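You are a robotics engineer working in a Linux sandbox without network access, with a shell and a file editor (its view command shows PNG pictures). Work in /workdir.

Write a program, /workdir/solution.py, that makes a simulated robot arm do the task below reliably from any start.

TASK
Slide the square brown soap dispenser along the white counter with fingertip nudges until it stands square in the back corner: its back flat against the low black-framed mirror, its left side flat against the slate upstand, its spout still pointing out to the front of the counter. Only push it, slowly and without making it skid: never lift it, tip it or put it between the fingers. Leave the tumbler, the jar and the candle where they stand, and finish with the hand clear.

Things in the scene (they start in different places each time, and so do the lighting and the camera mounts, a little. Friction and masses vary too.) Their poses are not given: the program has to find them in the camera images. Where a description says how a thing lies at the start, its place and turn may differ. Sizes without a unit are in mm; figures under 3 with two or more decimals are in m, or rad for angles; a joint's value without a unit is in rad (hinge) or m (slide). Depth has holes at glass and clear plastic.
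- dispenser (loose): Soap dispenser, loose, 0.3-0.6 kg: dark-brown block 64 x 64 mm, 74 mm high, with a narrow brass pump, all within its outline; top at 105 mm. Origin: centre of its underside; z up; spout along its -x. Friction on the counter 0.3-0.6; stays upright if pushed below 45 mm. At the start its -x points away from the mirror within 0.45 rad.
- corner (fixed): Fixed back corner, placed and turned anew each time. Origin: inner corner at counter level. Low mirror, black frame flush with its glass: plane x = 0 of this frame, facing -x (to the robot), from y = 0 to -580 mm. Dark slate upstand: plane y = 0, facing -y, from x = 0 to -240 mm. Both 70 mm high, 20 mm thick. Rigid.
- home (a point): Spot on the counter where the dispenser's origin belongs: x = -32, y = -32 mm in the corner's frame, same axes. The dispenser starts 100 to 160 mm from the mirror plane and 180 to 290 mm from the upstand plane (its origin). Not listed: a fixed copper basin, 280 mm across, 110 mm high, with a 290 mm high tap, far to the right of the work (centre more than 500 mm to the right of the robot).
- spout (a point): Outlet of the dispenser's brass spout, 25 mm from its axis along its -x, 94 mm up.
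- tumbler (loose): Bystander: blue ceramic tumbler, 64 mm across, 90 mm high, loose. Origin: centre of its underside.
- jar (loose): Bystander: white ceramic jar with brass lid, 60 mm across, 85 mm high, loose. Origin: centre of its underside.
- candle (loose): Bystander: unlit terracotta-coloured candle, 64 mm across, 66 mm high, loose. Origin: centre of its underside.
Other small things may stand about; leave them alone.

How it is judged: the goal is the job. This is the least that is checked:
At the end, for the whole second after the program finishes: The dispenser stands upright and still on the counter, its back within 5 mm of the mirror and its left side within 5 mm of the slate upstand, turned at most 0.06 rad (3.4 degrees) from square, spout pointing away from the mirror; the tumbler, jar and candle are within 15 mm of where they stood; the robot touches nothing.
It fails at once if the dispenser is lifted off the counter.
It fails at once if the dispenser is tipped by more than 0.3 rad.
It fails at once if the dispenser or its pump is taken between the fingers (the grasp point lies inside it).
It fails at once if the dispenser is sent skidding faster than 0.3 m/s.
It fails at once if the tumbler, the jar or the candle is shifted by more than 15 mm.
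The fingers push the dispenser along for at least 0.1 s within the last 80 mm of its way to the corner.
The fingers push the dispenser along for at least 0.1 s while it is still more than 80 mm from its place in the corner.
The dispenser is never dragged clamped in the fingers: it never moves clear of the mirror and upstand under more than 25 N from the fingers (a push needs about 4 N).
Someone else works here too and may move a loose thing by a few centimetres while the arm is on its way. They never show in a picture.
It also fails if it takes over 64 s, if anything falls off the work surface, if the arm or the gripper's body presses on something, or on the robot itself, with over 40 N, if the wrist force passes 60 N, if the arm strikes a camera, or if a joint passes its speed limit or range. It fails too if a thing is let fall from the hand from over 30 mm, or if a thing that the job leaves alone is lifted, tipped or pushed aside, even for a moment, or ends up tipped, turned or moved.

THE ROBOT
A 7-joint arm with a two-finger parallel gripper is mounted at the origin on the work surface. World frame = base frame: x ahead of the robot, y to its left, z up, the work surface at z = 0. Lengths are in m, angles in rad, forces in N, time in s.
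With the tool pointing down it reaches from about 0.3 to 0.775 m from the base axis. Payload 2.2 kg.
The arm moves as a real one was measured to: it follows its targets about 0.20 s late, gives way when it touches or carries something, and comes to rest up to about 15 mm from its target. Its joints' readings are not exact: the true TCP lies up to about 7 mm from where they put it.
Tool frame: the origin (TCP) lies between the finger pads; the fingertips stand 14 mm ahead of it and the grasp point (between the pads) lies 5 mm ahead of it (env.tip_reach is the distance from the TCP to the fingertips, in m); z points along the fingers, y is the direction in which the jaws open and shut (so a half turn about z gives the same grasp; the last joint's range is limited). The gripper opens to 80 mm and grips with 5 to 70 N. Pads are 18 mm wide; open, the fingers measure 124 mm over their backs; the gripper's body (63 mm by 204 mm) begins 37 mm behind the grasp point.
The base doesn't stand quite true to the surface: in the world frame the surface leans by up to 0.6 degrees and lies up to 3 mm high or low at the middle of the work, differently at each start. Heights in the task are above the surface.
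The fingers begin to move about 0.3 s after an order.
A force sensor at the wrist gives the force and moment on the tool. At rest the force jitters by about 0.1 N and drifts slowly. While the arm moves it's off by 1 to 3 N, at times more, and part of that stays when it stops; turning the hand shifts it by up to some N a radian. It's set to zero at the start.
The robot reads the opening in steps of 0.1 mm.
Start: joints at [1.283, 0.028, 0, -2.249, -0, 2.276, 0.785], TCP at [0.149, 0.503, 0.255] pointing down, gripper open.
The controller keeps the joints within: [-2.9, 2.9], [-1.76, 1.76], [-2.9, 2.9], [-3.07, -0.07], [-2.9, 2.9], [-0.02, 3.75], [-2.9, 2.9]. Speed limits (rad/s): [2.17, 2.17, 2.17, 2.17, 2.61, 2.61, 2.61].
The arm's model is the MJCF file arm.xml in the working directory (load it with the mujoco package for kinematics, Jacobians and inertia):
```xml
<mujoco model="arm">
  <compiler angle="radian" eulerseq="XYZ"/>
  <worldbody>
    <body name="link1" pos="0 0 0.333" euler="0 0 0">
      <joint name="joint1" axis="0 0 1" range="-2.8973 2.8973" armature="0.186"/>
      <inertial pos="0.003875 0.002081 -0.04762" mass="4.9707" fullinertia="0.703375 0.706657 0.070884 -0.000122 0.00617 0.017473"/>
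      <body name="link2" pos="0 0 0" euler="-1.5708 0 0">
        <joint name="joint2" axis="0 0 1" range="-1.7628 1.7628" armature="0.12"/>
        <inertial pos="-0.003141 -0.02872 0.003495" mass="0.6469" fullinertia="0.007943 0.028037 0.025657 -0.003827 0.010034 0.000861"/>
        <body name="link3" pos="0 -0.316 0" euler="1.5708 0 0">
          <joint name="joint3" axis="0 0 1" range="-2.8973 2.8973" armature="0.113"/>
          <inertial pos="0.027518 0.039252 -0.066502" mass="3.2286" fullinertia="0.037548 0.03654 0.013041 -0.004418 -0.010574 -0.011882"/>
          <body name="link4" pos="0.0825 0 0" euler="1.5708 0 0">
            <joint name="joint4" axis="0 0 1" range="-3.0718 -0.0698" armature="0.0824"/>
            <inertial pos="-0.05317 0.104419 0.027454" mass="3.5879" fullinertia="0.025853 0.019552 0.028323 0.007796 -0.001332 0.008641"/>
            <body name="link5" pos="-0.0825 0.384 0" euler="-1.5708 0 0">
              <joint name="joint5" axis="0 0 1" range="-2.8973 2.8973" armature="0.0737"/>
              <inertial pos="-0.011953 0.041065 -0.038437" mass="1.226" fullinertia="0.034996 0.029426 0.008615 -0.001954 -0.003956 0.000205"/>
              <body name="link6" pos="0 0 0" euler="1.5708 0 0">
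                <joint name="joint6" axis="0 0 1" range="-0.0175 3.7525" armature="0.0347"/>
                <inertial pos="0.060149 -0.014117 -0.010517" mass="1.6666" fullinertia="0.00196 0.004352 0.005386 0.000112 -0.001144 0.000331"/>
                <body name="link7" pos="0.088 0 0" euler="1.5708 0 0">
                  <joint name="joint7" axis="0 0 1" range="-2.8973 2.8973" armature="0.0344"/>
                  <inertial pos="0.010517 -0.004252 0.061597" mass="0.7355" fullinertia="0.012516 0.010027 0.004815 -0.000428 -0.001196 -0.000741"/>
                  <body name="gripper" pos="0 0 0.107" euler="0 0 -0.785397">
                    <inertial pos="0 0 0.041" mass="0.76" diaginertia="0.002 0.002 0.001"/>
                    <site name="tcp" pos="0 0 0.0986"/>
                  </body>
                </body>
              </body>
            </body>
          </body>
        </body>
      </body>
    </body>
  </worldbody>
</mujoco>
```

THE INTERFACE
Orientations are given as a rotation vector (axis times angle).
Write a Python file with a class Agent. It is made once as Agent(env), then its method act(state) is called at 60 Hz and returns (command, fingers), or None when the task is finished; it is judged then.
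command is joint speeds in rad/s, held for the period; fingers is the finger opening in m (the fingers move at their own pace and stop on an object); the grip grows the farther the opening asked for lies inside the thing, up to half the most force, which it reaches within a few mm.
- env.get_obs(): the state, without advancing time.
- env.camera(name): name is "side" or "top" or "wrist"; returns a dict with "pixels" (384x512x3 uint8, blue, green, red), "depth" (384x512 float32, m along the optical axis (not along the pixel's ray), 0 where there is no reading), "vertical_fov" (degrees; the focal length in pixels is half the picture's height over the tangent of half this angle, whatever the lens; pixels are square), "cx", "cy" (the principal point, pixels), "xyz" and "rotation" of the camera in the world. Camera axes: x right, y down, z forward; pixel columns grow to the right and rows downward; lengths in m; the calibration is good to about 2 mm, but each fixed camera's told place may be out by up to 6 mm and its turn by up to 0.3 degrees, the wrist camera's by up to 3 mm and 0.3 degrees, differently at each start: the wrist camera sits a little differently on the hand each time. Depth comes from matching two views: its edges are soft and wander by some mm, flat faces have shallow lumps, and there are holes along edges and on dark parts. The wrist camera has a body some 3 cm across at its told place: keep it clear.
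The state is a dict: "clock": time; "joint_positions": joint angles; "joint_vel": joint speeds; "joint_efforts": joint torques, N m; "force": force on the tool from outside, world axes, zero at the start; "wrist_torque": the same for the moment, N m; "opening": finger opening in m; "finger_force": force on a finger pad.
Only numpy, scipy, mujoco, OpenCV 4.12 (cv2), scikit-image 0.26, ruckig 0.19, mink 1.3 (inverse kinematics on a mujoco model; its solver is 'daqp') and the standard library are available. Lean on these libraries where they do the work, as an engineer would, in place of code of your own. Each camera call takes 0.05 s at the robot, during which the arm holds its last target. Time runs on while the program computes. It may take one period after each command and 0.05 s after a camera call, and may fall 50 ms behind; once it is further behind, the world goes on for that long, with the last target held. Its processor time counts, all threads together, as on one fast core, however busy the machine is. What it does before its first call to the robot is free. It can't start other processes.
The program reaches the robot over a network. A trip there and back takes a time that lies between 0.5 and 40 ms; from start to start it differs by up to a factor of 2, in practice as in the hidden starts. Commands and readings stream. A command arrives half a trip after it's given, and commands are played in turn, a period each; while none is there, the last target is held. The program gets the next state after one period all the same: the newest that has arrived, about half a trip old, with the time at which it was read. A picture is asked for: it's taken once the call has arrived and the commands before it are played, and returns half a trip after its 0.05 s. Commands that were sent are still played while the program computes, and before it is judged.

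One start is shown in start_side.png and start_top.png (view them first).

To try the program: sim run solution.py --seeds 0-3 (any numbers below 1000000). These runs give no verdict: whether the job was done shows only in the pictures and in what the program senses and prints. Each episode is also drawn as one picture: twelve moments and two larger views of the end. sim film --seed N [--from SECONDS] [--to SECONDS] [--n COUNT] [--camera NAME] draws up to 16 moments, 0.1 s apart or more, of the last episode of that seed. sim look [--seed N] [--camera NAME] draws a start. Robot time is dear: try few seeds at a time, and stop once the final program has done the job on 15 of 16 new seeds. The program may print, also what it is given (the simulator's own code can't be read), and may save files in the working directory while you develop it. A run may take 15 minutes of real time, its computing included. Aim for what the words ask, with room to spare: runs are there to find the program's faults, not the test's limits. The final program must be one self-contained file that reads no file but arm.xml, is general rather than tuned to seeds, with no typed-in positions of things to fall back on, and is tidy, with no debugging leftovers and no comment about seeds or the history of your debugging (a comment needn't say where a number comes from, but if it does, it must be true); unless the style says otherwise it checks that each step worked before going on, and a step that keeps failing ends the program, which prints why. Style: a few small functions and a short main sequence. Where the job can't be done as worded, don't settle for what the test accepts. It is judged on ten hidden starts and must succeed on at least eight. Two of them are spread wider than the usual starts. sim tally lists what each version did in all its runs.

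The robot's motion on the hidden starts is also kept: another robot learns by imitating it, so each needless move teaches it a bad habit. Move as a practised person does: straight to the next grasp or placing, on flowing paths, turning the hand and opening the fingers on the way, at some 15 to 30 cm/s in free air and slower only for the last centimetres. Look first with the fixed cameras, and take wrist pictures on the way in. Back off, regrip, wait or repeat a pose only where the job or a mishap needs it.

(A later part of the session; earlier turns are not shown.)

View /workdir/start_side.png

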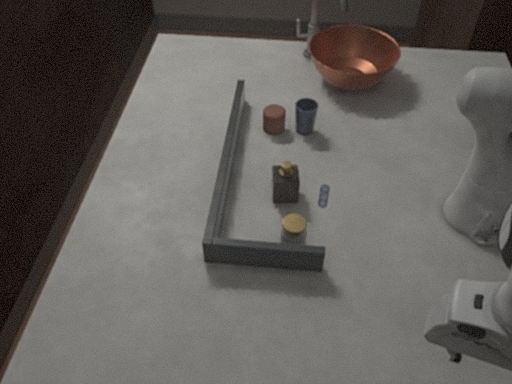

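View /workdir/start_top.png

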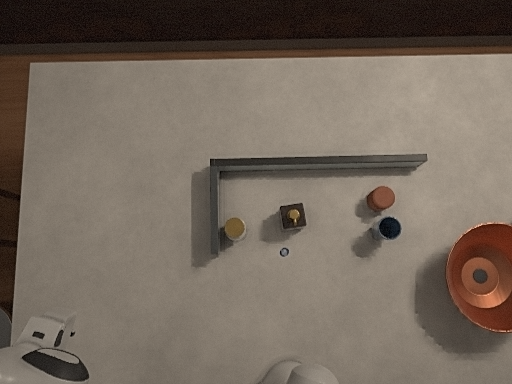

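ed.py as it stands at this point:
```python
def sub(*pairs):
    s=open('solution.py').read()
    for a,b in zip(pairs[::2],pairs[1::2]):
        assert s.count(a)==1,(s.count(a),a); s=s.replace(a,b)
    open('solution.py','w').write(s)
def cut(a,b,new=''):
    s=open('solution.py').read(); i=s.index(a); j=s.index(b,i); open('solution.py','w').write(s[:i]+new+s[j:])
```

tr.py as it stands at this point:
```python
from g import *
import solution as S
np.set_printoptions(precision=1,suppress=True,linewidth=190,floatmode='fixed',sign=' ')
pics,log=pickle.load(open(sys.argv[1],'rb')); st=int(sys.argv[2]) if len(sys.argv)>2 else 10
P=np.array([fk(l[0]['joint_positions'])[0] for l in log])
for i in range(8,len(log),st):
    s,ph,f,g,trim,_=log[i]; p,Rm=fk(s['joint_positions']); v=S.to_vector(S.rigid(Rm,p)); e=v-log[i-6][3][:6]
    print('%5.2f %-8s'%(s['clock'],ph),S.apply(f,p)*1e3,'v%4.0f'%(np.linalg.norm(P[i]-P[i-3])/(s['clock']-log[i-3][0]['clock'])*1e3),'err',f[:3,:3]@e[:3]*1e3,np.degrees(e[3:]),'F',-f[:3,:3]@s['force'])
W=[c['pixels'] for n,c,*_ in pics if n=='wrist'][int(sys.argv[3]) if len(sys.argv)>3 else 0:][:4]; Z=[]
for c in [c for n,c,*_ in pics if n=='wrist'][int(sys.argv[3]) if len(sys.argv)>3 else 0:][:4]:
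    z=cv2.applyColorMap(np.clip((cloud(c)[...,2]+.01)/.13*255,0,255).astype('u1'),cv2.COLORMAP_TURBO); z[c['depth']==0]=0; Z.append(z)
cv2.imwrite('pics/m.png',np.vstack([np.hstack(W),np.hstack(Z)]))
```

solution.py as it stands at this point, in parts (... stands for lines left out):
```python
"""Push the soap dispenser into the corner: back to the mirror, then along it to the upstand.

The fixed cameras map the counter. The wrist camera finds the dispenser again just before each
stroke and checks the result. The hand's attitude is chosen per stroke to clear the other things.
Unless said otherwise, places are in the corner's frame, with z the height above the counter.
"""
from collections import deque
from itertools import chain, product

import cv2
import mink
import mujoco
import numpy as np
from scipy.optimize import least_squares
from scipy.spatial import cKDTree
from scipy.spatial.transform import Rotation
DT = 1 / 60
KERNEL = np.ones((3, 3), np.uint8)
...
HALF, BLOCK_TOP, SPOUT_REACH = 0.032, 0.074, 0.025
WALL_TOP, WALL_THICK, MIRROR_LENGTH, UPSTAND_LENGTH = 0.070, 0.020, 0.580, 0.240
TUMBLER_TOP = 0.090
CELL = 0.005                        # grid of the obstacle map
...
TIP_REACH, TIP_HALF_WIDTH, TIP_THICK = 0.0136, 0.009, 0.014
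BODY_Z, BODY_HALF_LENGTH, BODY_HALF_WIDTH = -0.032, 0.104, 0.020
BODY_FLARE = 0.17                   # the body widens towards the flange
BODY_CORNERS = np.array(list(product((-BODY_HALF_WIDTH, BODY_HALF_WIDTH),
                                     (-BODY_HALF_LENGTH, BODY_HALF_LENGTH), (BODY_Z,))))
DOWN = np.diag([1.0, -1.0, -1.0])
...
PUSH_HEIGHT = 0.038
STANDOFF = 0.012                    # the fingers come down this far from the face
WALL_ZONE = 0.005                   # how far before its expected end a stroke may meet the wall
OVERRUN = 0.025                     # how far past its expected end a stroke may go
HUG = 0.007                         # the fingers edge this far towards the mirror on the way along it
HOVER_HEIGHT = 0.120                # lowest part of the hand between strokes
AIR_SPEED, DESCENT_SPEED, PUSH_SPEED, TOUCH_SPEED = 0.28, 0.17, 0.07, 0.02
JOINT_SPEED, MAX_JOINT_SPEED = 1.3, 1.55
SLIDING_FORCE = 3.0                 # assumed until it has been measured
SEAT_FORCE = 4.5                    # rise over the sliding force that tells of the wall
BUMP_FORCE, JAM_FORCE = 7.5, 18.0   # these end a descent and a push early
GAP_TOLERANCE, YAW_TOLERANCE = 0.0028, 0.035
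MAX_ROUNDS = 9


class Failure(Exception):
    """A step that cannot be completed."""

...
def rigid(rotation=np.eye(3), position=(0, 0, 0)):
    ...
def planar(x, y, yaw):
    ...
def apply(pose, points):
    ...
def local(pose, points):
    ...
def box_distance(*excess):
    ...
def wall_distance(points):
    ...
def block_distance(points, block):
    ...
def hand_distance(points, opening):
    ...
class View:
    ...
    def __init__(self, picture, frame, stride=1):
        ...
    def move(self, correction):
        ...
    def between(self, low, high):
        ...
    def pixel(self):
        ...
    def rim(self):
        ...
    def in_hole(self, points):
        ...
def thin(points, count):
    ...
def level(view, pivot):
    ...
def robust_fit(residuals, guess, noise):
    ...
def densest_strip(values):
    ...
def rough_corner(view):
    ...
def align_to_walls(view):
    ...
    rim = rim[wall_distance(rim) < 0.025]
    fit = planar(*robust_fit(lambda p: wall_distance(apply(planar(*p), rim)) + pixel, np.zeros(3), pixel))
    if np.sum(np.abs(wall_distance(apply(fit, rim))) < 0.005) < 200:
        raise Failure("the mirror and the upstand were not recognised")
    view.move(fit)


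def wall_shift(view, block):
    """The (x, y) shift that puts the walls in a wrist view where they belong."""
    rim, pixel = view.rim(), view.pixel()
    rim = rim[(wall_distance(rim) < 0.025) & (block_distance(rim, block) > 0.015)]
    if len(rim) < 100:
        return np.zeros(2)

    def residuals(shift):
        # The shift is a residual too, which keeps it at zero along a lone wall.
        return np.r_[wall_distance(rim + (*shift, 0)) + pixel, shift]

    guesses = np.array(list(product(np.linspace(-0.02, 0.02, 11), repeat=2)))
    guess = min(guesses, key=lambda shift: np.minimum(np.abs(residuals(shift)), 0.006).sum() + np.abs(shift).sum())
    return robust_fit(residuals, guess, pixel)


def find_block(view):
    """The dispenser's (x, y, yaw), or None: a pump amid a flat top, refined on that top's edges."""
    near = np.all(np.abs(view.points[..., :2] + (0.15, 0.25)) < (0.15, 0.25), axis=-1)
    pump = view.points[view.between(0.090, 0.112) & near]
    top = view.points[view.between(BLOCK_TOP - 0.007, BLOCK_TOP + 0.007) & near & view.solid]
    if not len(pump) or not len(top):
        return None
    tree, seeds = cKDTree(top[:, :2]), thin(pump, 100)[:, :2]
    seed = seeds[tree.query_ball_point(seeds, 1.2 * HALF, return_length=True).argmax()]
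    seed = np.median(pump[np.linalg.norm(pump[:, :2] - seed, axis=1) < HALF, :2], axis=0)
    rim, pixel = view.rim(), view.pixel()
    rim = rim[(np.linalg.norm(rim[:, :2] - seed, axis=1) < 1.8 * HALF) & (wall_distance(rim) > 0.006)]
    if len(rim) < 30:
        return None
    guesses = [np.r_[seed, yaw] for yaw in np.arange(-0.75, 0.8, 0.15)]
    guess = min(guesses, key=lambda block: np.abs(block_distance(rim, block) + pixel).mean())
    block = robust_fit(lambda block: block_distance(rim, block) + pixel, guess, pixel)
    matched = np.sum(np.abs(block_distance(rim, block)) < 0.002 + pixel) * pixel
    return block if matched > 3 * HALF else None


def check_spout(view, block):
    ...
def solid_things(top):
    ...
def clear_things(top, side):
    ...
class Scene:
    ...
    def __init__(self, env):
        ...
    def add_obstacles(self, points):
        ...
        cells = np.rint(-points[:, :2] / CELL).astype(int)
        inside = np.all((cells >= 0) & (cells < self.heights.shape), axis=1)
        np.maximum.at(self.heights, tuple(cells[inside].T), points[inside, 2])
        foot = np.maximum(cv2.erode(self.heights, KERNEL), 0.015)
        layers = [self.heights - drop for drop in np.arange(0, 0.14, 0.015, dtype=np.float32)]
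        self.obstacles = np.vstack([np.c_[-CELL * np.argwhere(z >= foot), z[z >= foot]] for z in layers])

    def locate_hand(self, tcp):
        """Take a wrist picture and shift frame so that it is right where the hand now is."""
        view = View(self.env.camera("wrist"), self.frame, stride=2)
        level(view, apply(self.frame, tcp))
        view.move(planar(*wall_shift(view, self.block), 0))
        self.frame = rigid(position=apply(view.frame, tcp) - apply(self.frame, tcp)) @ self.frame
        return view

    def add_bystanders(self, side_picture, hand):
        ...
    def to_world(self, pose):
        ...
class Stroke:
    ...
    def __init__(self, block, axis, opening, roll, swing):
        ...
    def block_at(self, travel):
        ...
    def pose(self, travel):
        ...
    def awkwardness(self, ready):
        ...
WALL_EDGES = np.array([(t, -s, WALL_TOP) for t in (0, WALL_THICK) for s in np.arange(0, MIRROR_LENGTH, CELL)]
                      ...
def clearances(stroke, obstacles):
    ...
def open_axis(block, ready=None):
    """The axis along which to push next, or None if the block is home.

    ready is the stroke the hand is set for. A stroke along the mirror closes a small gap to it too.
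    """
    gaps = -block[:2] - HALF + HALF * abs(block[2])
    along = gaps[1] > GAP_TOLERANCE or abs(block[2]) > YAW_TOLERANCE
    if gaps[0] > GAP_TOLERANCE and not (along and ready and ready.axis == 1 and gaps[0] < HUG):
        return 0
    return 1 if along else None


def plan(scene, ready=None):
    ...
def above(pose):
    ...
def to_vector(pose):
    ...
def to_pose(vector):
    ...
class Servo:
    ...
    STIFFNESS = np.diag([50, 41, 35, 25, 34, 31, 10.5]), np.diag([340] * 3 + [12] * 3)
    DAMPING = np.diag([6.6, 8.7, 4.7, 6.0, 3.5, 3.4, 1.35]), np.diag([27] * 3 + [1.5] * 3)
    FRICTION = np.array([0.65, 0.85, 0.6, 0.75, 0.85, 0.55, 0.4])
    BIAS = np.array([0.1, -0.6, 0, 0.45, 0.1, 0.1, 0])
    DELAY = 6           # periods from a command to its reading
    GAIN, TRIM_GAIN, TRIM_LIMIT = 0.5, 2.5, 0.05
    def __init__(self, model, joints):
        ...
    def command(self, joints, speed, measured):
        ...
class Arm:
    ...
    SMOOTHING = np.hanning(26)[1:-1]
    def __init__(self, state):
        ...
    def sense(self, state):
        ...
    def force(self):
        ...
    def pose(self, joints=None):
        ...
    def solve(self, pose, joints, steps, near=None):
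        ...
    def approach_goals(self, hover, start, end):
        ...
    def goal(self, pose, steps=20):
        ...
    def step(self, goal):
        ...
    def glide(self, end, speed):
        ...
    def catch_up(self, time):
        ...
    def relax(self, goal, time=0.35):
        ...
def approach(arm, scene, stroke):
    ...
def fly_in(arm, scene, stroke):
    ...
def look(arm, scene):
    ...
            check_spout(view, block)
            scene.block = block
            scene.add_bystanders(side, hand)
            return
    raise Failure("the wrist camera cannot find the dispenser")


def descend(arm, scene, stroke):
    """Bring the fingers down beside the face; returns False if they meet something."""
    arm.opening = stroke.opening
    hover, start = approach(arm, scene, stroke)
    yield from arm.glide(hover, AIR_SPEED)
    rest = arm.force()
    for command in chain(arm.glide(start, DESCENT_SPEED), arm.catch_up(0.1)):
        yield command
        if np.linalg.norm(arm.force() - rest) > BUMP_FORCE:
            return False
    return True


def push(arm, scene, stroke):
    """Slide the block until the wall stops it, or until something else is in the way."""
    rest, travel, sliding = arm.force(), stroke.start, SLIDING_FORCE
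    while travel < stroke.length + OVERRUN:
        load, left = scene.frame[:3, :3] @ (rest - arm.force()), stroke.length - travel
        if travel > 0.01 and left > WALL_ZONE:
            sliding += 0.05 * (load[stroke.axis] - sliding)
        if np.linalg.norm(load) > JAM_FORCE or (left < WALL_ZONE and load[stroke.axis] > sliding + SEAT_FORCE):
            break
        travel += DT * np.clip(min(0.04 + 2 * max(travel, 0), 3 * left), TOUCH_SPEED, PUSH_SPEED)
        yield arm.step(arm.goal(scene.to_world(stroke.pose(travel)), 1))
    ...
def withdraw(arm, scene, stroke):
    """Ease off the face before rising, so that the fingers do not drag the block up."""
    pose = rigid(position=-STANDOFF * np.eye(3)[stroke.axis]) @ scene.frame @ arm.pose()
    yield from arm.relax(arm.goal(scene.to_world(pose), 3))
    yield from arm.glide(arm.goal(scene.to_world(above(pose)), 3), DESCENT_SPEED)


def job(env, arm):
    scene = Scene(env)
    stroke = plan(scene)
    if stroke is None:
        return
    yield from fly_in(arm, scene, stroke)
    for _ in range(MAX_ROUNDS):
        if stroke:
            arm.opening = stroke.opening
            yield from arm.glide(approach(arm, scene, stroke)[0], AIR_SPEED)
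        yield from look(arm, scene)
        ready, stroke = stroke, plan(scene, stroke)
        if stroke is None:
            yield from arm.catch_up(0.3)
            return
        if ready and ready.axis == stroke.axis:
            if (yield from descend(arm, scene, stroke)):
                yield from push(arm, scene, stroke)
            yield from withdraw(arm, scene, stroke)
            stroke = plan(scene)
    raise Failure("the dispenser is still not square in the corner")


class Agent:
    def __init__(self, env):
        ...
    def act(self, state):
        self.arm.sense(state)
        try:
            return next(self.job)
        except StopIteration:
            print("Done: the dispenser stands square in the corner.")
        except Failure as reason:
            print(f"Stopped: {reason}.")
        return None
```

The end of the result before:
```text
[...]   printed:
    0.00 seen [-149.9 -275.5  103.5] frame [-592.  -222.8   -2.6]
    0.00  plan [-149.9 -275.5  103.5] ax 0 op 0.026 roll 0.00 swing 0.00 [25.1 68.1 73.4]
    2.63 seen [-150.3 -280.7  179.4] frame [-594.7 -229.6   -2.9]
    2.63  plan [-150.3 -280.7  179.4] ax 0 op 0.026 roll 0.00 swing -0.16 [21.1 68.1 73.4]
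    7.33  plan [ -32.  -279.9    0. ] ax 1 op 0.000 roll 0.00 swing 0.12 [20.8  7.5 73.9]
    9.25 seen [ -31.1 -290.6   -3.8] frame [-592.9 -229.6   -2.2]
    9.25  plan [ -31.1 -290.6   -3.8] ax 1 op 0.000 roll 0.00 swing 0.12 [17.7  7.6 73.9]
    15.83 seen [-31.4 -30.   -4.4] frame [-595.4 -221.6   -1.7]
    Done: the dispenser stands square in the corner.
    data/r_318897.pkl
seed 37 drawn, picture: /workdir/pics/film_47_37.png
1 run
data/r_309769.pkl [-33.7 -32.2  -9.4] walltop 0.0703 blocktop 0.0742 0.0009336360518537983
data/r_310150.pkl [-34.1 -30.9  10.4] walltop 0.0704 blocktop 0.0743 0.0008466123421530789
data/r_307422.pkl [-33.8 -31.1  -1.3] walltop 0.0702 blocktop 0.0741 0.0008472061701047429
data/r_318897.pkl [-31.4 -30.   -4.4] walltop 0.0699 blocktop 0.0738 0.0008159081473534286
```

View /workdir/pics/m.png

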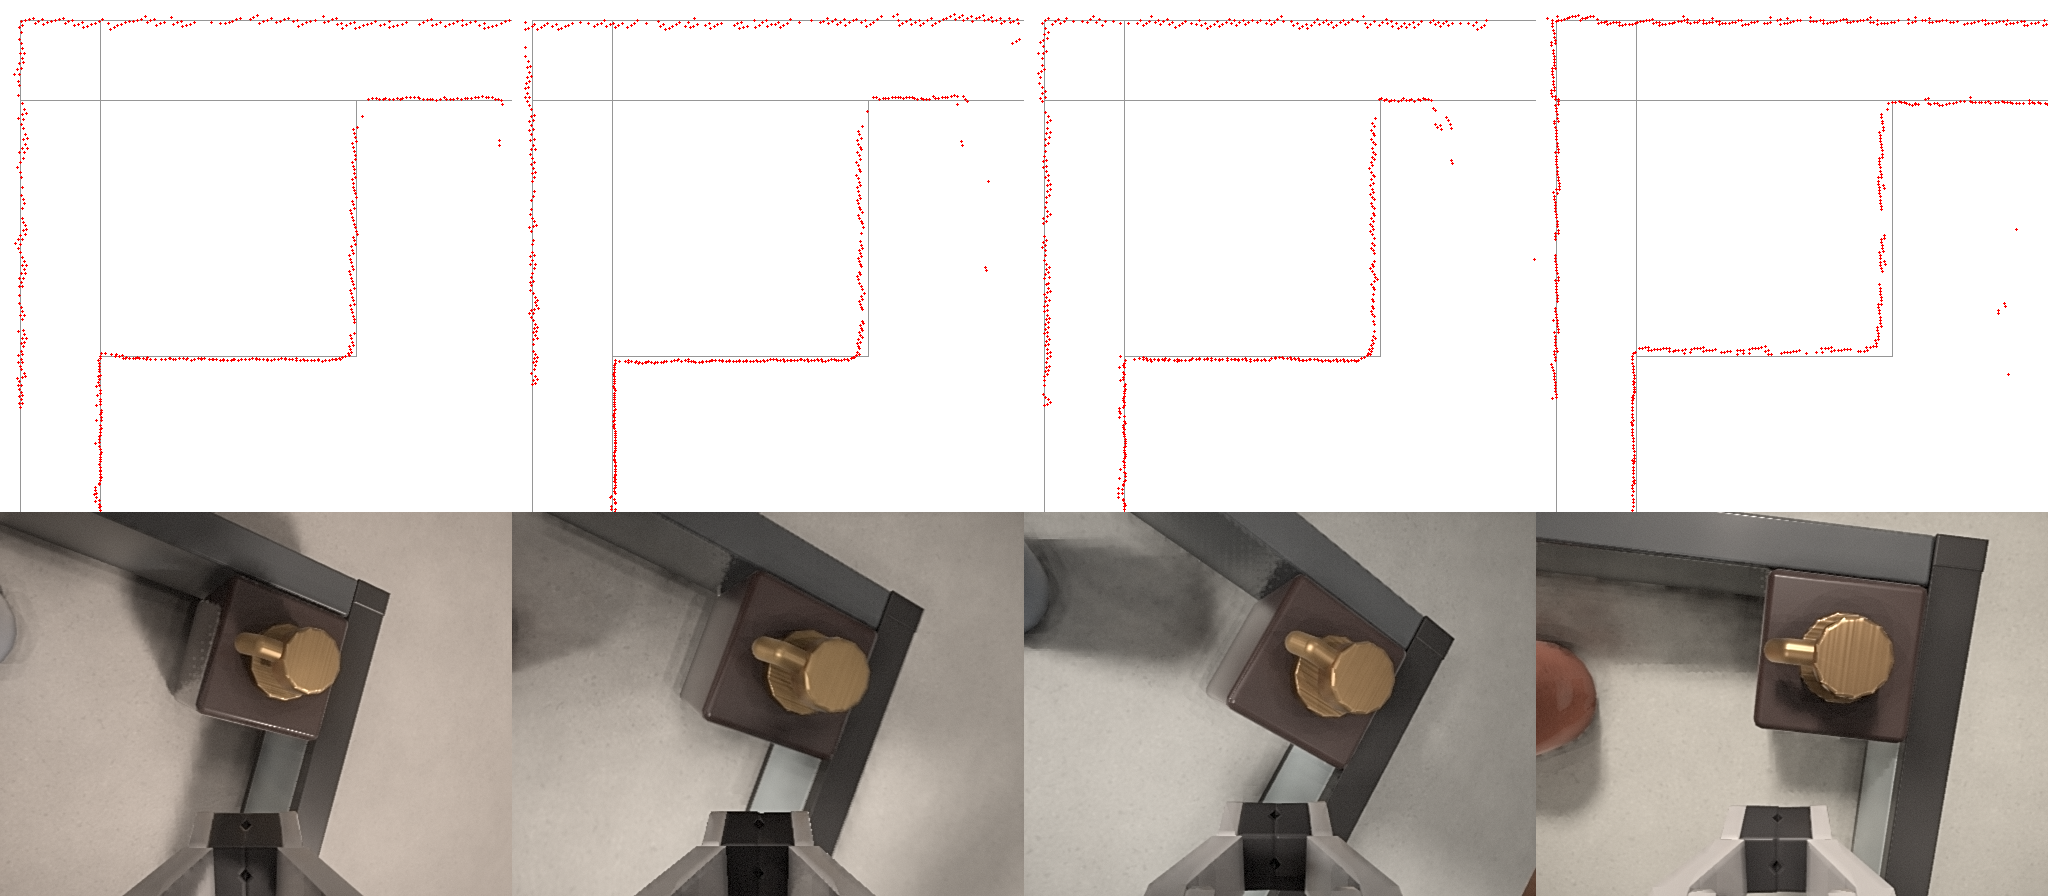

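```bash
cd /workdir; python - <<'E'
from ed import *
cut('def wall_shift','def find_block','''def wall_correction(view, block):
    """The small planar move that puts the walls in a wrist view where they belong."""
    rim, pixel = view.rim(), view.pixel()
    rim = rim[(wall_distance(rim) < 0.025) & (block_distance(rim, block) > 0.015)]
    if len(rim) < 100:
        return np.eye(4)
    middle = rim.mean(axis=0)

    def residuals(move):
        # The shift is a residual too, which keeps it at zero along a lone wall.
        return np.r_[wall_distance(apply(planar(*move), rim - middle) + middle) + pixel, move[:2]]

    shifts = np.linspace(-0.02, 0.02, 11)
    guess = min(np.array(list(product(shifts, shifts, [0]))),
                key=lambda move: np.minimum(np.abs(residuals(move)), 0.006).sum() + np.abs(move).sum())
    return rigid(position=middle) @ planar(*robust_fit(residuals, guess, pixel)) @ rigid(position=-middle)


''')
cut('    def locate_hand','        self.frame = rigid(position=apply','''    def wrist_view(self, tcp):
        view = View(self.env.camera("wrist"), self.frame, stride=2)
        level(view, apply(self.frame, tcp))
        return view

    def locate_hand(self, tcp):
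        """Take a wrist picture and shift frame so that it is right where the hand now is."""
        view = self.wrist_view(tcp)
        view.move(wall_correction(view, self.block))
''')
cut('def descend(','def push(','''def descend(arm, scene, stroke):
    """Bring the fingers down beside the face; False if they meet something or the block has moved."""
    arm.opening = stroke.opening
    hover, start = approach(arm, scene, stroke)
    yield from arm.glide(hover, AIR_SPEED)
    rest = arm.force()
    for command in arm.glide(start, DESCENT_SPEED):
        yield command
        if np.linalg.norm(arm.force() - rest) > BUMP_FORCE:
            return False
    block = find_block(scene.wrist_view(arm.pose()[:3, 3]))
    if block is not None and np.linalg.norm((block - scene.block)[:2]) > STANDOFF:
        scene.block = block
        return False
    yield from arm.catch_up(0.1)
    return True


''')
sub('import chain, product','import product','GAP_TOLERANCE, YAW_TOLERANCE = 0.0028, 0.035','MIRROR_TOLERANCE, UPSTAND_TOLERANCE, YAW_TOLERANCE = 0.0035, 0.002, 0.035','gaps[1] > GAP_TOLERANCE','gaps[1] > UPSTAND_TOLERANCE','gaps[0] > GAP_TOLERANCE','gaps[0] > MIRROR_TOLERANCE',
'''    if stroke is None:
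        return
''','''    if stroke is None:
        return scene.block
''','''catch_up(0.3)
            return
''','''catch_up(0.3)
            return scene.block
''','def job(env, arm):\n','def job(env, arm):\n    """Look and push in turn until the dispenser is seen at home; returns its pose."""\n',
'''        except StopIteration:
            print("Done: the dispenser stands square in the corner.")''','''        except StopIteration as done:
            x, y, yaw = done.value
            print(f"Done: the dispenser is at ({1000 * x:.1f}, {1000 * y:.1f}) mm, turned {yaw:.3f} rad.")''')
E
cat > inj.py <<'E'
_l0=look; _n0=[0]
def look(arm,scene):
    yield from _l0(arm,scene); _n0[0]+=1
    if _n0[0]==1: scene.block=scene.block+(-.01,-.028,0)
E
cat solution.py inj.py tail.py > dev2.py; sim run dev2.py --seeds 23; cat solution.py tail.py > dev.py; sim run dev.py --seeds 25-26; python tr.py $(ls -t data/r_*|head -1) 6 1| awk '$1>2.2 && $1<4.6 || $1>8.6 && $1<11.2'
```

View /workdir/pics/m.png

```bash
cd /workdir; sed -n '1,55p;235,370p' solution.py; wc solution.py; awk 'length>120' solution.py
```

```text
seed 23: ran (18.89 s, 0.05 s of it while the program computed)
  peaks (forces smoothed over 0.04 s; joint_speed as a share of its limit): {'wrist_N': 9.74, 'joint_speed': 0.52}
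  printed:
    0.00 seen [-117.1 -235.7 -102. ] frame [-662.  -181.7   -3.3]
    0.00  plan [-117.1 -235.7 -102. ] ax 0 op 0.026 roll 0.00 swing 0.00 [32.7 68.1 73.4]
    2.95 seen [-118.5 -239.3 -122.2] frame [-669.6 -186.9   -8. ]
    2.95  plan [-128.5 -267.3 -122.2] ax 0 op 0.026 roll 0.00 swing 0.00 [33.4 68.1 73.4]
    3.67 seen [-119.6 -240.8 -128.5] frame [-669.6 -186.9   -8. ]
    3.67 descend FAILED
    4.34  plan [-119.6 -240.8 -128.5] ax 0 op 0.026 roll 0.00 swing 0.00 [31.3 68.1 73.4]
    4.67 seen [-119.8 -240.4 -125.4] frame [-669.6 -186.9   -7.8]
    4.67  plan [-119.8 -240.4 -125.4] ax 0 op 0.026 roll 0.00 swing 0.00 [31.2 68.1 73.4]
    5.30 seen [-119.2 -239.8 -131.6] frame [-669.6 -186.9   -7.8]
    8.82  plan [ -32.  -244.3   -0. ] ax 1 op 0.000 roll -0.22 swing 0.40 [34.9 15.4 39.1]
    10.77 seen [ -33.  -244.9   -2.6] frame [-667.9 -186.7   -7.2]
    10.77  plan [ -33.  -244.9   -2.6] ax 1 op 0.000 roll -0.22 swing 0.40 [34.4 15.7 39.1]
    11.42 seen [ -33.1 -245.5    5.3] frame [-667.9 -186.7   -7.2]
    17.10 seen [-33.1 -30.7  -5.4] frame [-668.7 -183.5   -7.6]
    Done: the dispenser is at (-33.1, -30.7) mm, turned -0.005 rad.
    data/r_326385.pkl
seed 23 drawn, picture: /workdir/pics/film_48_23.png
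1 run
seed 25: ran (17.67 s)
  peaks (forces smoothed over 0.04 s; joint_speed as a share of its limit): {'wrist_N': 11.15, 'joint_speed': 0.64}
  printed:
    0.00 seen [-152.5 -261.7  433.2] frame [-591.  -145.    -0.4]
    0.00  plan [-152.5 -261.7  433.2] ax 0 op 0.026 roll 0.00 swing 0.00 [29.4 68.1 73.4]
    2.92 seen [-154.  -266.4  385.6] frame [-599.4 -149.7   -9.9]
    2.92  plan [-154.  -266.4  385.6] ax 0 op 0.026 roll 0.00 swing 0.00 [26.9 68.1 73.4]
    3.57 seen [-154.3 -269.1  379.8] frame [-599.4 -149.7   -9.9]
    7.65  plan [ -32. -250.    0.] ax 1 op 0.000 roll -0.22 swing 0.25 [20.2 15.4 44.2]
    9.64 seen [ -32.6 -256.4    9.2] frame [-597.5 -149.6   -9.4]
    9.64  plan [ -32.6 -256.4    9.2] ax 1 op 0.000 roll -0.22 swing 0.25 [20.1 15.5 44.2]
    10.28 seen [ -32.7 -257.4    1.4] frame [-597.5 -149.6   -9.4]
    15.88 seen [-33.  -29.5  -1.8] frame [-599.5 -139.4   -9.7]
    Done: the dispenser is at (-33.0, -29.5) mm, turned -0.002 rad.
    data/r_325032.pkl
seed 26: ran (18.23 s, 0.06 s of it while the program computed)
  peaks (forces smoothed over 0.04 s; joint_speed as a share of its limit): {'wrist_N': 11.65, 'joint_speed': 0.53}
  printed:
    0.00 seen [-126.8 -267.1 -153.8] frame [-617.2 -136.7    1.3]
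    0.00  plan [-126.8 -267.1 -153.8] ax 0 op 0.026 roll 0.00 swing 0.00 [28.  68.1 73.4]
    2.91 seen [-116.7 -271.7 -128.7] frame [-617.1 -136.3   -3.7]
    2.91  plan [-116.7 -271.7 -128.7] ax 0 op 0.026 roll 0.00 swing 0.00 [25.2 68.1 73.4]
    3.56 seen [-117.  -273.  -142.7] frame [-617.1 -136.3   -3.7]
    7.68  plan [ -32.  -275.5   -0. ] ax 1 op 0.000 roll -0.16 swing 0.40 [12.2 13.  45.1]
    9.70 seen [ -33.3 -279.6   -0.3] frame [-628.7 -136.1   -3.2]
    9.70  plan [ -33.3 -279.6   -0.3] ax 1 op 0.000 roll -0.16 swing 0.40 [ 9.3 13.3 45.1]
    10.37 seen [ -33.  -280.1    0.1] frame [-628.7 -136.1   -3.2]
    16.43 seen [-33.1 -30.6 -10.4] frame [-629.9 -129.9   -2.8]
    Done: the dispenser is at (-33.1, -30.6) mm, turned -0.010 rad.
    data/r_346572.pkl
seed 25 drawn, picture: /workdir/pics/film_50_25.png
seed 26 drawn, picture: /workdir/pics/film_50_26.png
2 run
 2.27 move     [-201.9  -62.9  188.9] v 284 err [-1.1 10.2  1.8] [ 0.6  0.2 -0.5] F [-1.5 -1.1 -0.2]
 2.38 move     [-198.3  -95.3  182.1] v 341 err [-0.2  4.7  2.0] [ 0.2  0.1 -0.8] F [-0.1  0.1 -0.2]
 2.48 move     [-195.8 -127.0  174.0] v 319 err [-0.4 -0.3  1.0] [-0.1  0.2 -1.0] F [-0.5  0.7  1.7]
 2.58 move     [-193.9 -154.1  165.8] v 274 err [-1.0 -0.6 -0.2] [-0.0  0.2 -1.2] F [ 0.0  0.6  1.1]
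 2.67 move     [-191.4 -178.3  158.4] v 251 err [-1.2  2.0 -0.7] [ 0.1  0.1 -1.3] F [-2.7 -1.2 -1.1]
 2.84 look     [-185.8 -219.3  147.6] v 253 err [  1.9 -12.2  -4.4] [-1.6 -0.5 -1.4] F [-0.0  1.0  0.9]
 3.01 descend  [-182.1 -243.8  138.8] v 133 err [  3.1 -10.9  -5.6] [-1.2 -0.4 -1.3] F [ 0.3  0.3  0.5]
 3.11 descend  [-180.2 -249.5  138.1] v  44 err [ 3.1  1.8 -1.5] [ 0.3 -0.3 -1.2] F [-0.6  0.5  0.7]
 3.21 descend  [-178.7 -250.4  139.1] v  21 err [ 2.0  8.7  1.7] [ 0.7 -0.4 -1.2] F [-0.1 -0.8  0.0]
 3.31 descend  [-176.7 -253.8  136.8] v  66 err [-0.5  8.6  4.5] [ 0.4 -0.4 -1.3] F [-0.6 -1.2 -1.3]
 3.41 descend  [-174.8 -261.6  125.6] v 159 err [-1.7  2.6  5.7] [ 0.2 -0.5 -1.4] F [-0.9  0.9 -0.6]
 3.51 descend  [-174.9 -266.7  107.0] v 200 err [-2.2 -2.3  3.7] [ 0.0 -0.3 -1.2] F [-0.5  0.6  1.0]
 3.67 descend  [-174.0 -266.4   76.7] v 188 err [-1.3 -2.0 -9.8] [ 0.0  0.2 -0.4] F [ 0.5 -0.5  0.9]
 3.77 push     [-173.3 -265.3   61.5] v 137 err [-0.6 -0.9 -8.2] [ 0.0  0.3 -0.0] F [-0.6 -1.0  2.3]
 3.87 push     [-171.9 -265.6   53.2] v  68 err [ 0.7 -1.2 -2.8] [ 0.1  0.2 -0.0] F [ 0.1 -0.3  0.8]
 3.97 push     [-170.7 -265.4   51.3] v  13 err [ 1.2 -0.9  1.8] [ 0.2 -0.0 -0.2] F [-0.0 -0.2  1.0]
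 4.07 push     [-168.8 -264.9   52.2] v  25 err [ 0.7 -0.1  3.7] [ 0.3 -0.2 -0.2] F [-0.3 -0.5  0.3]
 4.17 push     [-166.1 -265.4   52.4] v  28 err [-0.3 -0.1  3.9] [ 0.2 -0.2 -0.2] F [-0.3 -0.4 -0.0]
 4.27 push     [-163.0 -266.2   51.0] v  38 err [-1.2 -0.3  2.5] [ 0.0 -0.1 -0.1] F [-0.4 -0.1  0.1]
 4.37 push     [-158.8 -267.2   49.4] v  48 err [-1.4 -0.5  1.0] [-0.2  0.0 -0.1] F [ 0.5  0.3 -0.8]
 4.47 push     [-153.6 -267.8   48.5] v  55 err [-1.2 -0.0  0.1] [-0.2  0.1 -0.1] F [ 1.1  0.4 -1.4]
 4.57 push     [-147.3 -268.4   48.7] v  66 err [-1.0  0.6  0.2] [-0.0  0.1 -0.0] F [ 1.0  0.3 -0.7]
 8.67 move     [ -66.5 -299.3  139.2] v  37 err [-1.0 -0.0  0.6] [-0.7  2.1 -0.4] F [-0.1 -0.8  0.0]
 8.77 move     [ -65.3 -303.0  139.2] v  39 err [-1.1 -0.4  0.6] [-0.8  2.2  0.0] F [-0.1  0.3  0.6]
 8.87 move     [ -64.0 -306.5  139.2] v  38 err [-1.2 -0.6  0.6] [-0.8  2.1  0.4] F [-0.4  0.2  0.2]
 8.97 move     [ -62.7 -309.9  139.1] v  36 err [-1.1 -0.7  0.5] [-0.8  2.0  0.7] F [-0.2 -0.9  0.1]
 9.07 move     [ -61.3 -313.1  139.1] v  35 err [-1.1 -0.5  0.5] [-0.8  1.8  1.0] F [-0.6 -1.0 -0.2]
 9.17 move     [ -60.0 -316.3  139.0] v  35 err [-1.1 -0.5  0.4] [-0.8  1.5  1.2] F [-0.4 -1.4  0.4]
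 9.27 move     [ -58.7 -319.7  139.0] v  36 err [-1.1 -0.5  0.4] [-0.7  1.2  1.3] F [ 0.4  1.2  1.0]
 9.37 move     [ -57.5 -323.0  139.0] v  36 err [-1.2 -0.6  0.4] [-0.6  0.9  1.3] F [ 0.2  0.3 -0.3]
 9.47 move     [ -56.2 -326.4  138.9] v  36 err [-1.2 -0.6  0.3] [-0.5  0.6  1.1] F [-0.1  0.3 -0.9]
 9.63 look     [ -54.1 -332.0  138.8] v  36 err [-0.4 -2.9  0.2] [ 3.7  0.4  0.0] F [ 0.4 -0.3 -0.5]
 9.80 descend  [ -63.8 -336.1  138.8] v  25 err [ 0.2 -4.0 -0.4] [ 3.6  0.3 -0.4] F [ 0.3 -0.3  0.1]
 9.90 descend  [ -62.8 -336.3  138.6] v  10 err [ 0.0 -1.4 -0.6] [ 1.0  0.2 -0.2] F [-0.0 -0.3  0.1]
10.00 descend  [ -61.3 -336.0  138.5] v  20 err [-1.0  1.1  0.1] [-0.3  0.1 -0.1] F [ 0.4 -1.0 -0.1]
10.10 descend  [ -57.2 -336.9  135.1] v  69 err [-1.6  2.2  2.2] [-0.4 -0.1 -0.1] F [-0.8 -0.1 -2.0]
10.20 descend  [ -53.8 -338.7  123.2] v 144 err [-1.4  1.8  3.3] [-0.3 -0.1  0.0] F [-1.1  0.8 -1.2]
10.30 descend  [ -53.1 -340.0  105.2] v 189 err [-1.1  0.7  1.9] [-0.2 -0.1  0.0] F [-1.3  1.3  0.9]
10.47 descend  [ -53.1 -340.5   74.8] v 180 err [ -1.1   0.2 -11.6] [-0.0 -0.1  0.1] F [-0.9  1.2 -0.8]
10.57 push     [ -52.7 -340.1   60.4] v 129 err [-0.7  0.6 -9.2] [-0.0 -0.2  0.1] F [ 0.3  0.0  0.8]
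10.67 push     [ -51.3 -340.3   52.9] v  60 err [ 0.7  0.4 -2.0] [-0.0 -0.2 -0.0] F [-0.4 -0.6  0.7]
10.77 push     [ -50.1 -340.5   51.4] v  11 err [ 1.9 -0.4  4.3] [ 0.0  0.1 -0.1] F [ 0.2  0.2  0.6]
10.87 push     [ -49.1 -339.1   51.4] v  21 err [ 2.9 -1.2  5.9] [ 0.1  0.2 -0.2] F [-0.8  0.3 -0.2]
10.97 push     [ -50.5 -335.4   49.0] v  56 err [ 1.5 -1.0  3.5] [-0.1  0.2 -0.0] F [ 0.6  0.3 -0.1]
11.07 push     [ -53.0 -330.5   45.5] v  63 err [-1.0 -0.2  0.1] [-0.2  0.1  0.2] F [-0.2  0.0  1.3]
11.17 push     [ -53.9 -325.9   43.5] v  48 err [-2.0  0.2 -1.9] [-0.3 -0.0  0.2] F [-0.0 -0.5  0.8]
```

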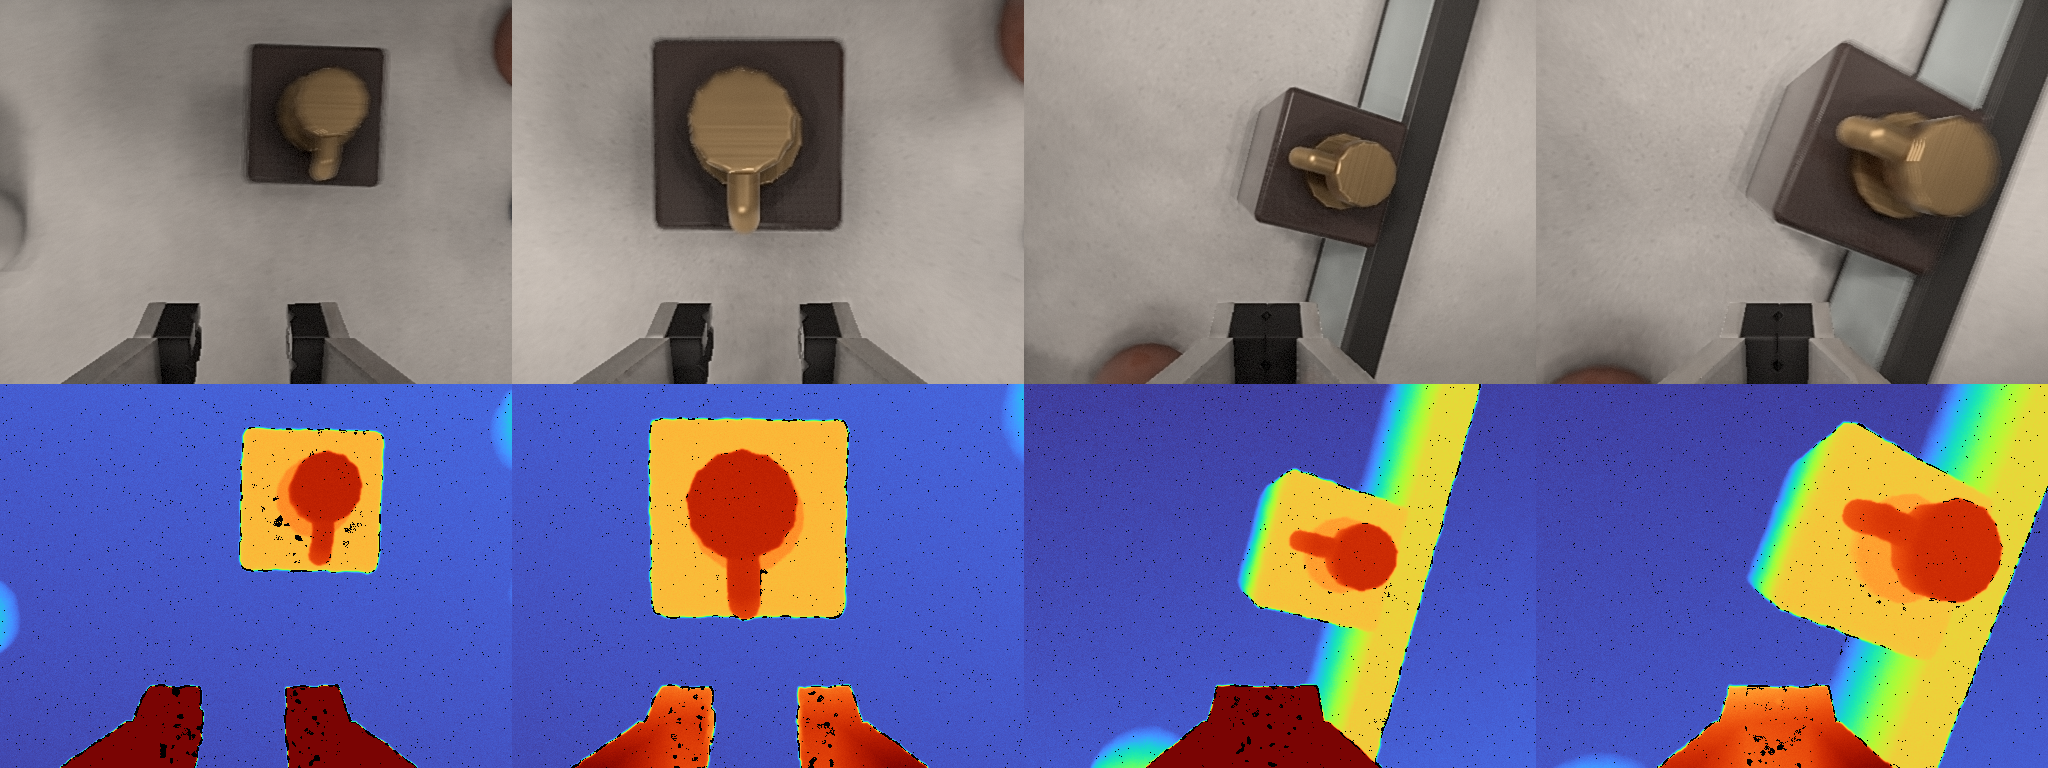

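```text
"""Push the soap dispenser into the corner: back to the mirror, then along it to the upstand.

The fixed cameras map the counter. The wrist camera finds the dispenser again just before each
stroke and checks the result. The hand's attitude is chosen per stroke to clear the other things.
Unless said otherwise, places are in the corner's frame, with z the height above the counter.
"""
from collections import deque
from itertools import product

import cv2
import mink
import mujoco
import numpy as np
from scipy.optimize import least_squares
from scipy.spatial import cKDTree
from scipy.spatial.transform import Rotation

DT = 1 / 60
KERNEL = np.ones((3, 3), np.uint8)

# Things
HALF, BLOCK_TOP, SPOUT_REACH = 0.032, 0.074, 0.025
WALL_TOP, WALL_THICK, MIRROR_LENGTH, UPSTAND_LENGTH = 0.070, 0.020, 0.580, 0.240
TUMBLER_TOP = 0.090
CELL = 0.005                        # grid of the obstacle map

# Hand, in the tool frame
TIP_REACH, TIP_HALF_WIDTH, TIP_THICK = 0.0136, 0.009, 0.014
BODY_Z, BODY_HALF_LENGTH, BODY_HALF_WIDTH = -0.032, 0.104, 0.020
BODY_FLARE = 0.17                   # the body widens towards the flange
BODY_CORNERS = np.array(list(product((-BODY_HALF_WIDTH, BODY_HALF_WIDTH),
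                                     (-BODY_HALF_LENGTH, BODY_HALF_LENGTH), (BODY_Z,))))
DOWN = np.diag([1.0, -1.0, -1.0])

# Strokes
PUSH_HEIGHT = 0.038
STANDOFF = 0.012                    # the fingers come down this far from the face
WALL_ZONE = 0.005                   # how far before its expected end a stroke may meet the wall
OVERRUN = 0.025                     # how far past its expected end a stroke may go
HUG = 0.007                         # the fingers edge this far towards the mirror on the way along it
HOVER_HEIGHT = 0.120                # lowest part of the hand between strokes
AIR_SPEED, DESCENT_SPEED, PUSH_SPEED, TOUCH_SPEED = 0.28, 0.17, 0.07, 0.02
JOINT_SPEED, MAX_JOINT_SPEED = 1.3, 1.55
SLIDING_FORCE = 3.0                 # assumed until it has been measured
SEAT_FORCE = 4.5                    # rise over the sliding force that tells of the wall
BUMP_FORCE, JAM_FORCE = 7.5, 18.0   # these end a descent and a push early
MIRROR_TOLERANCE, UPSTAND_TOLERANCE, YAW_TOLERANCE = 0.0035, 0.002, 0.035
MAX_ROUNDS = 9


class Failure(Exception):
    """A step that cannot be completed."""


# ---------------------------------------------------------------- geometry
    seed = np.median(pump[np.linalg.norm(pump[:, :2] - seed, axis=1) < HALF, :2], axis=0)
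    rim, pixel = view.rim(), view.pixel()
    rim = rim[(np.linalg.norm(rim[:, :2] - seed, axis=1) < 1.8 * HALF) & (wall_distance(rim) > 0.006)]
    if len(rim) < 30:
        return None
    guesses = [np.r_[seed, yaw] for yaw in np.arange(-0.75, 0.8, 0.15)]
    guess = min(guesses, key=lambda block: np.abs(block_distance(rim, block) + pixel).mean())
    block = robust_fit(lambda block: block_distance(rim, block) + pixel, guess, pixel)
    matched = np.sum(np.abs(block_distance(rim, block)) < 0.002 + pixel) * pixel
    return block if matched > 3 * HALF else None


def check_spout(view, block):
    """The block's outline repeats every quarter turn; the spout tells which face is the front."""
    points = local(planar(*block), view.points[view.between(0.092, 0.106) & view.solid])
    spout = points[np.abs(np.hypot(points[:, 0], points[:, 1]) - SPOUT_REACH) < 0.005]
    if len(spout) > 10 and np.median(spout[:, 0]) > -SPOUT_REACH / 2:
        raise Failure("the spout does not point to the front")


def solid_things(top):
    """(x, y, height) of everything that stands up in the top view."""
    standing = top.between(0.025, 0.15)
    height = cv2.dilate(top.points[..., 2] * standing, KERNEL, iterations=2)
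    standing &= top.points[..., 2] > height - 0.03
    # The tumbler's thin rim reads too low, so any tall thing that is not red or brass gets its height.
    warm = cv2.dilate(np.uint8(top.colour[..., 2] > 1.5 * top.colour[..., 0] + 15), KERNEL, iterations=3) > 0
    height[(height > TUMBLER_TOP / 2) & (height < TUMBLER_TOP) & ~warm] = TUMBLER_TOP
    return np.c_[top.points[standing][:, :2], height[standing]]


def clear_things(top, side):
    """(x, y, height) of glass and clear plastic, from where the two views' depth holes cross."""
    count, labels = cv2.connectedComponents(np.uint8(top.holes))
    eye, heights, found = top.pose[:3, 3], np.arange(0, 0.15, CELL), [np.empty((0, 3))]
    for label in range(1, count):
        rays = top.rays[labels == label] @ top.pose[:3, :3].T
        rays /= rays[:, 2:]
        crossing = heights[side.in_hole(eye + np.outer(heights - eye[2], rays.mean(axis=0)))]
        found.append(eye + rays * ((crossing.max() if len(crossing) else TUMBLER_TOP) - eye[2]))
    return np.vstack(found)


class Scene:
    """What is known of the counter. frame takes the arm's world coordinates to the corner's."""

    def __init__(self, env):
        self.env = env
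        top, side = (View(env.camera(name), np.eye(4)) for name in ("top", "side"))
        to_corner = np.linalg.inv(rough_corner(top))
        for view in (top, side):
            view.move(to_corner)
            align_to_walls(view)
        self.frame, self.side_frame = top.frame, side.frame
        self.block = find_block(top)
        if self.block is None:
            raise Failure("the dispenser was not found")
        self.heights = np.zeros((90, 130), np.float32)
        self.add_obstacles(np.vstack([solid_things(top), clear_things(top, side)]))

    def add_obstacles(self, points):
        """Enter points in the height map, and sample its tops and sides for clearance checks."""
        points = points[(wall_distance(points) > 0.012) & (block_distance(points, self.block) > 0.022)]
        cells = np.rint(-points[:, :2] / CELL).astype(int)
        inside = np.all((cells >= 0) & (cells < self.heights.shape), axis=1)
        np.maximum.at(self.heights, tuple(cells[inside].T), points[inside, 2])
        foot = np.maximum(cv2.erode(self.heights, KERNEL), 0.015)
        layers = [self.heights - drop for drop in np.arange(0, 0.14, 0.015, dtype=np.float32)]
        self.obstacles = np.vstack([np.c_[-CELL * np.argwhere(z >= foot), z[z >= foot]] for z in layers])

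    def wrist_view(self, tcp):
        view = View(self.env.camera("wrist"), self.frame, stride=2)
        level(view, apply(self.frame, tcp))
        return view

    def locate_hand(self, tcp):
        """Take a wrist picture and shift frame so that it is right where the hand now is."""
        view = self.wrist_view(tcp)
        view.move(wall_correction(view, self.block))
        self.frame = rigid(position=apply(view.frame, tcp) - apply(self.frame, tcp)) @ self.frame
        return view

    def add_bystanders(self, side_picture, hand):
        """Add what the side camera sees standing, but for the hand, in case something was moved."""
        view = View(side_picture, self.side_frame, stride=2)
        points = view.points[view.between(0.03, 0.095) & view.solid]
        self.add_obstacles(points[hand_distance(local(self.frame @ hand, points), 0) > 0.035])

    def to_world(self, pose):
        return np.linalg.inv(self.frame) @ pose


# ---------------------------------------------------------------- planning

class Stroke:
    """One push: axis 0 is to the mirror, on both fingertips; axis 1 is along it, on one fingertip.

    The hand leans back to keep its body off the pump. A positive roll raises its left end and a
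    positive swing draws that end back.
    """

    def __init__(self, block, axis, opening, roll, swing):
        self.axis, self.opening, self.roll, self.swing = axis, opening, roll, swing
        self.length = max(-HALF - block[axis], 0.001)
        if axis == 0:
            # A swung hand meets the face early with one finger, which turns the block onto the other.
            self.block, self.start = block + (0, 0, swing), -STANDOFF - HALF * abs(swing)
            angles, tip = (roll, -0.29, 0), (TIP_HALF_WIDTH, 0, TIP_REACH)
            contact = (-HALF, 0, PUSH_HEIGHT - 0.012 * abs(roll))
        else:
            # Pushing a little outside the middle steers the block against the mirror.
            self.block, self.start = block, -STANDOFF
            angles, tip = (roll, -0.17 - 0.3 * swing, swing), (TIP_HALF_WIDTH, TIP_THICK, TIP_REACH)
            contact = (-HALF, 0.008, PUSH_HEIGHT)
        attitude = Rotation.from_euler("XYZ", angles).as_matrix() @ DOWN
        self.hand = planar(0, 0, axis * np.pi / 2) @ rigid(attitude, contact - attitude @ tip)

    def block_at(self, travel):
        """The block goes the way it faces, and is steered square early on its way to the mirror."""
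        x, y, yaw = self.block
        if self.axis == 1:
            return np.array([x, y + travel, 0])
        if travel < 0:
            return np.array([x + travel * np.cos(yaw), y + travel * np.sin(yaw), yaw])
        bend = 0.7 * self.length
        done = min(travel / bend, 1)
        return np.array([x + travel, y + yaw * bend * done * (1 - done / 2), yaw * (1 - done)])

    def pose(self, travel):
        hug = self.axis * HUG * np.clip(travel / max(self.length, 0.02), 0, 1)
        return planar(*self.block_at(travel) + (hug, 0, 0)) @ self.hand

    def awkwardness(self, ready):
        """The cost of a crooked hand, of narrow fingers, and of changing from the stroke made ready."""
        narrow = self.axis == 0 and self.opening < 0.02
        changed = ready is not None and not np.array_equal(self.hand, ready.hand)
  675  3845 32341 solution.py
```

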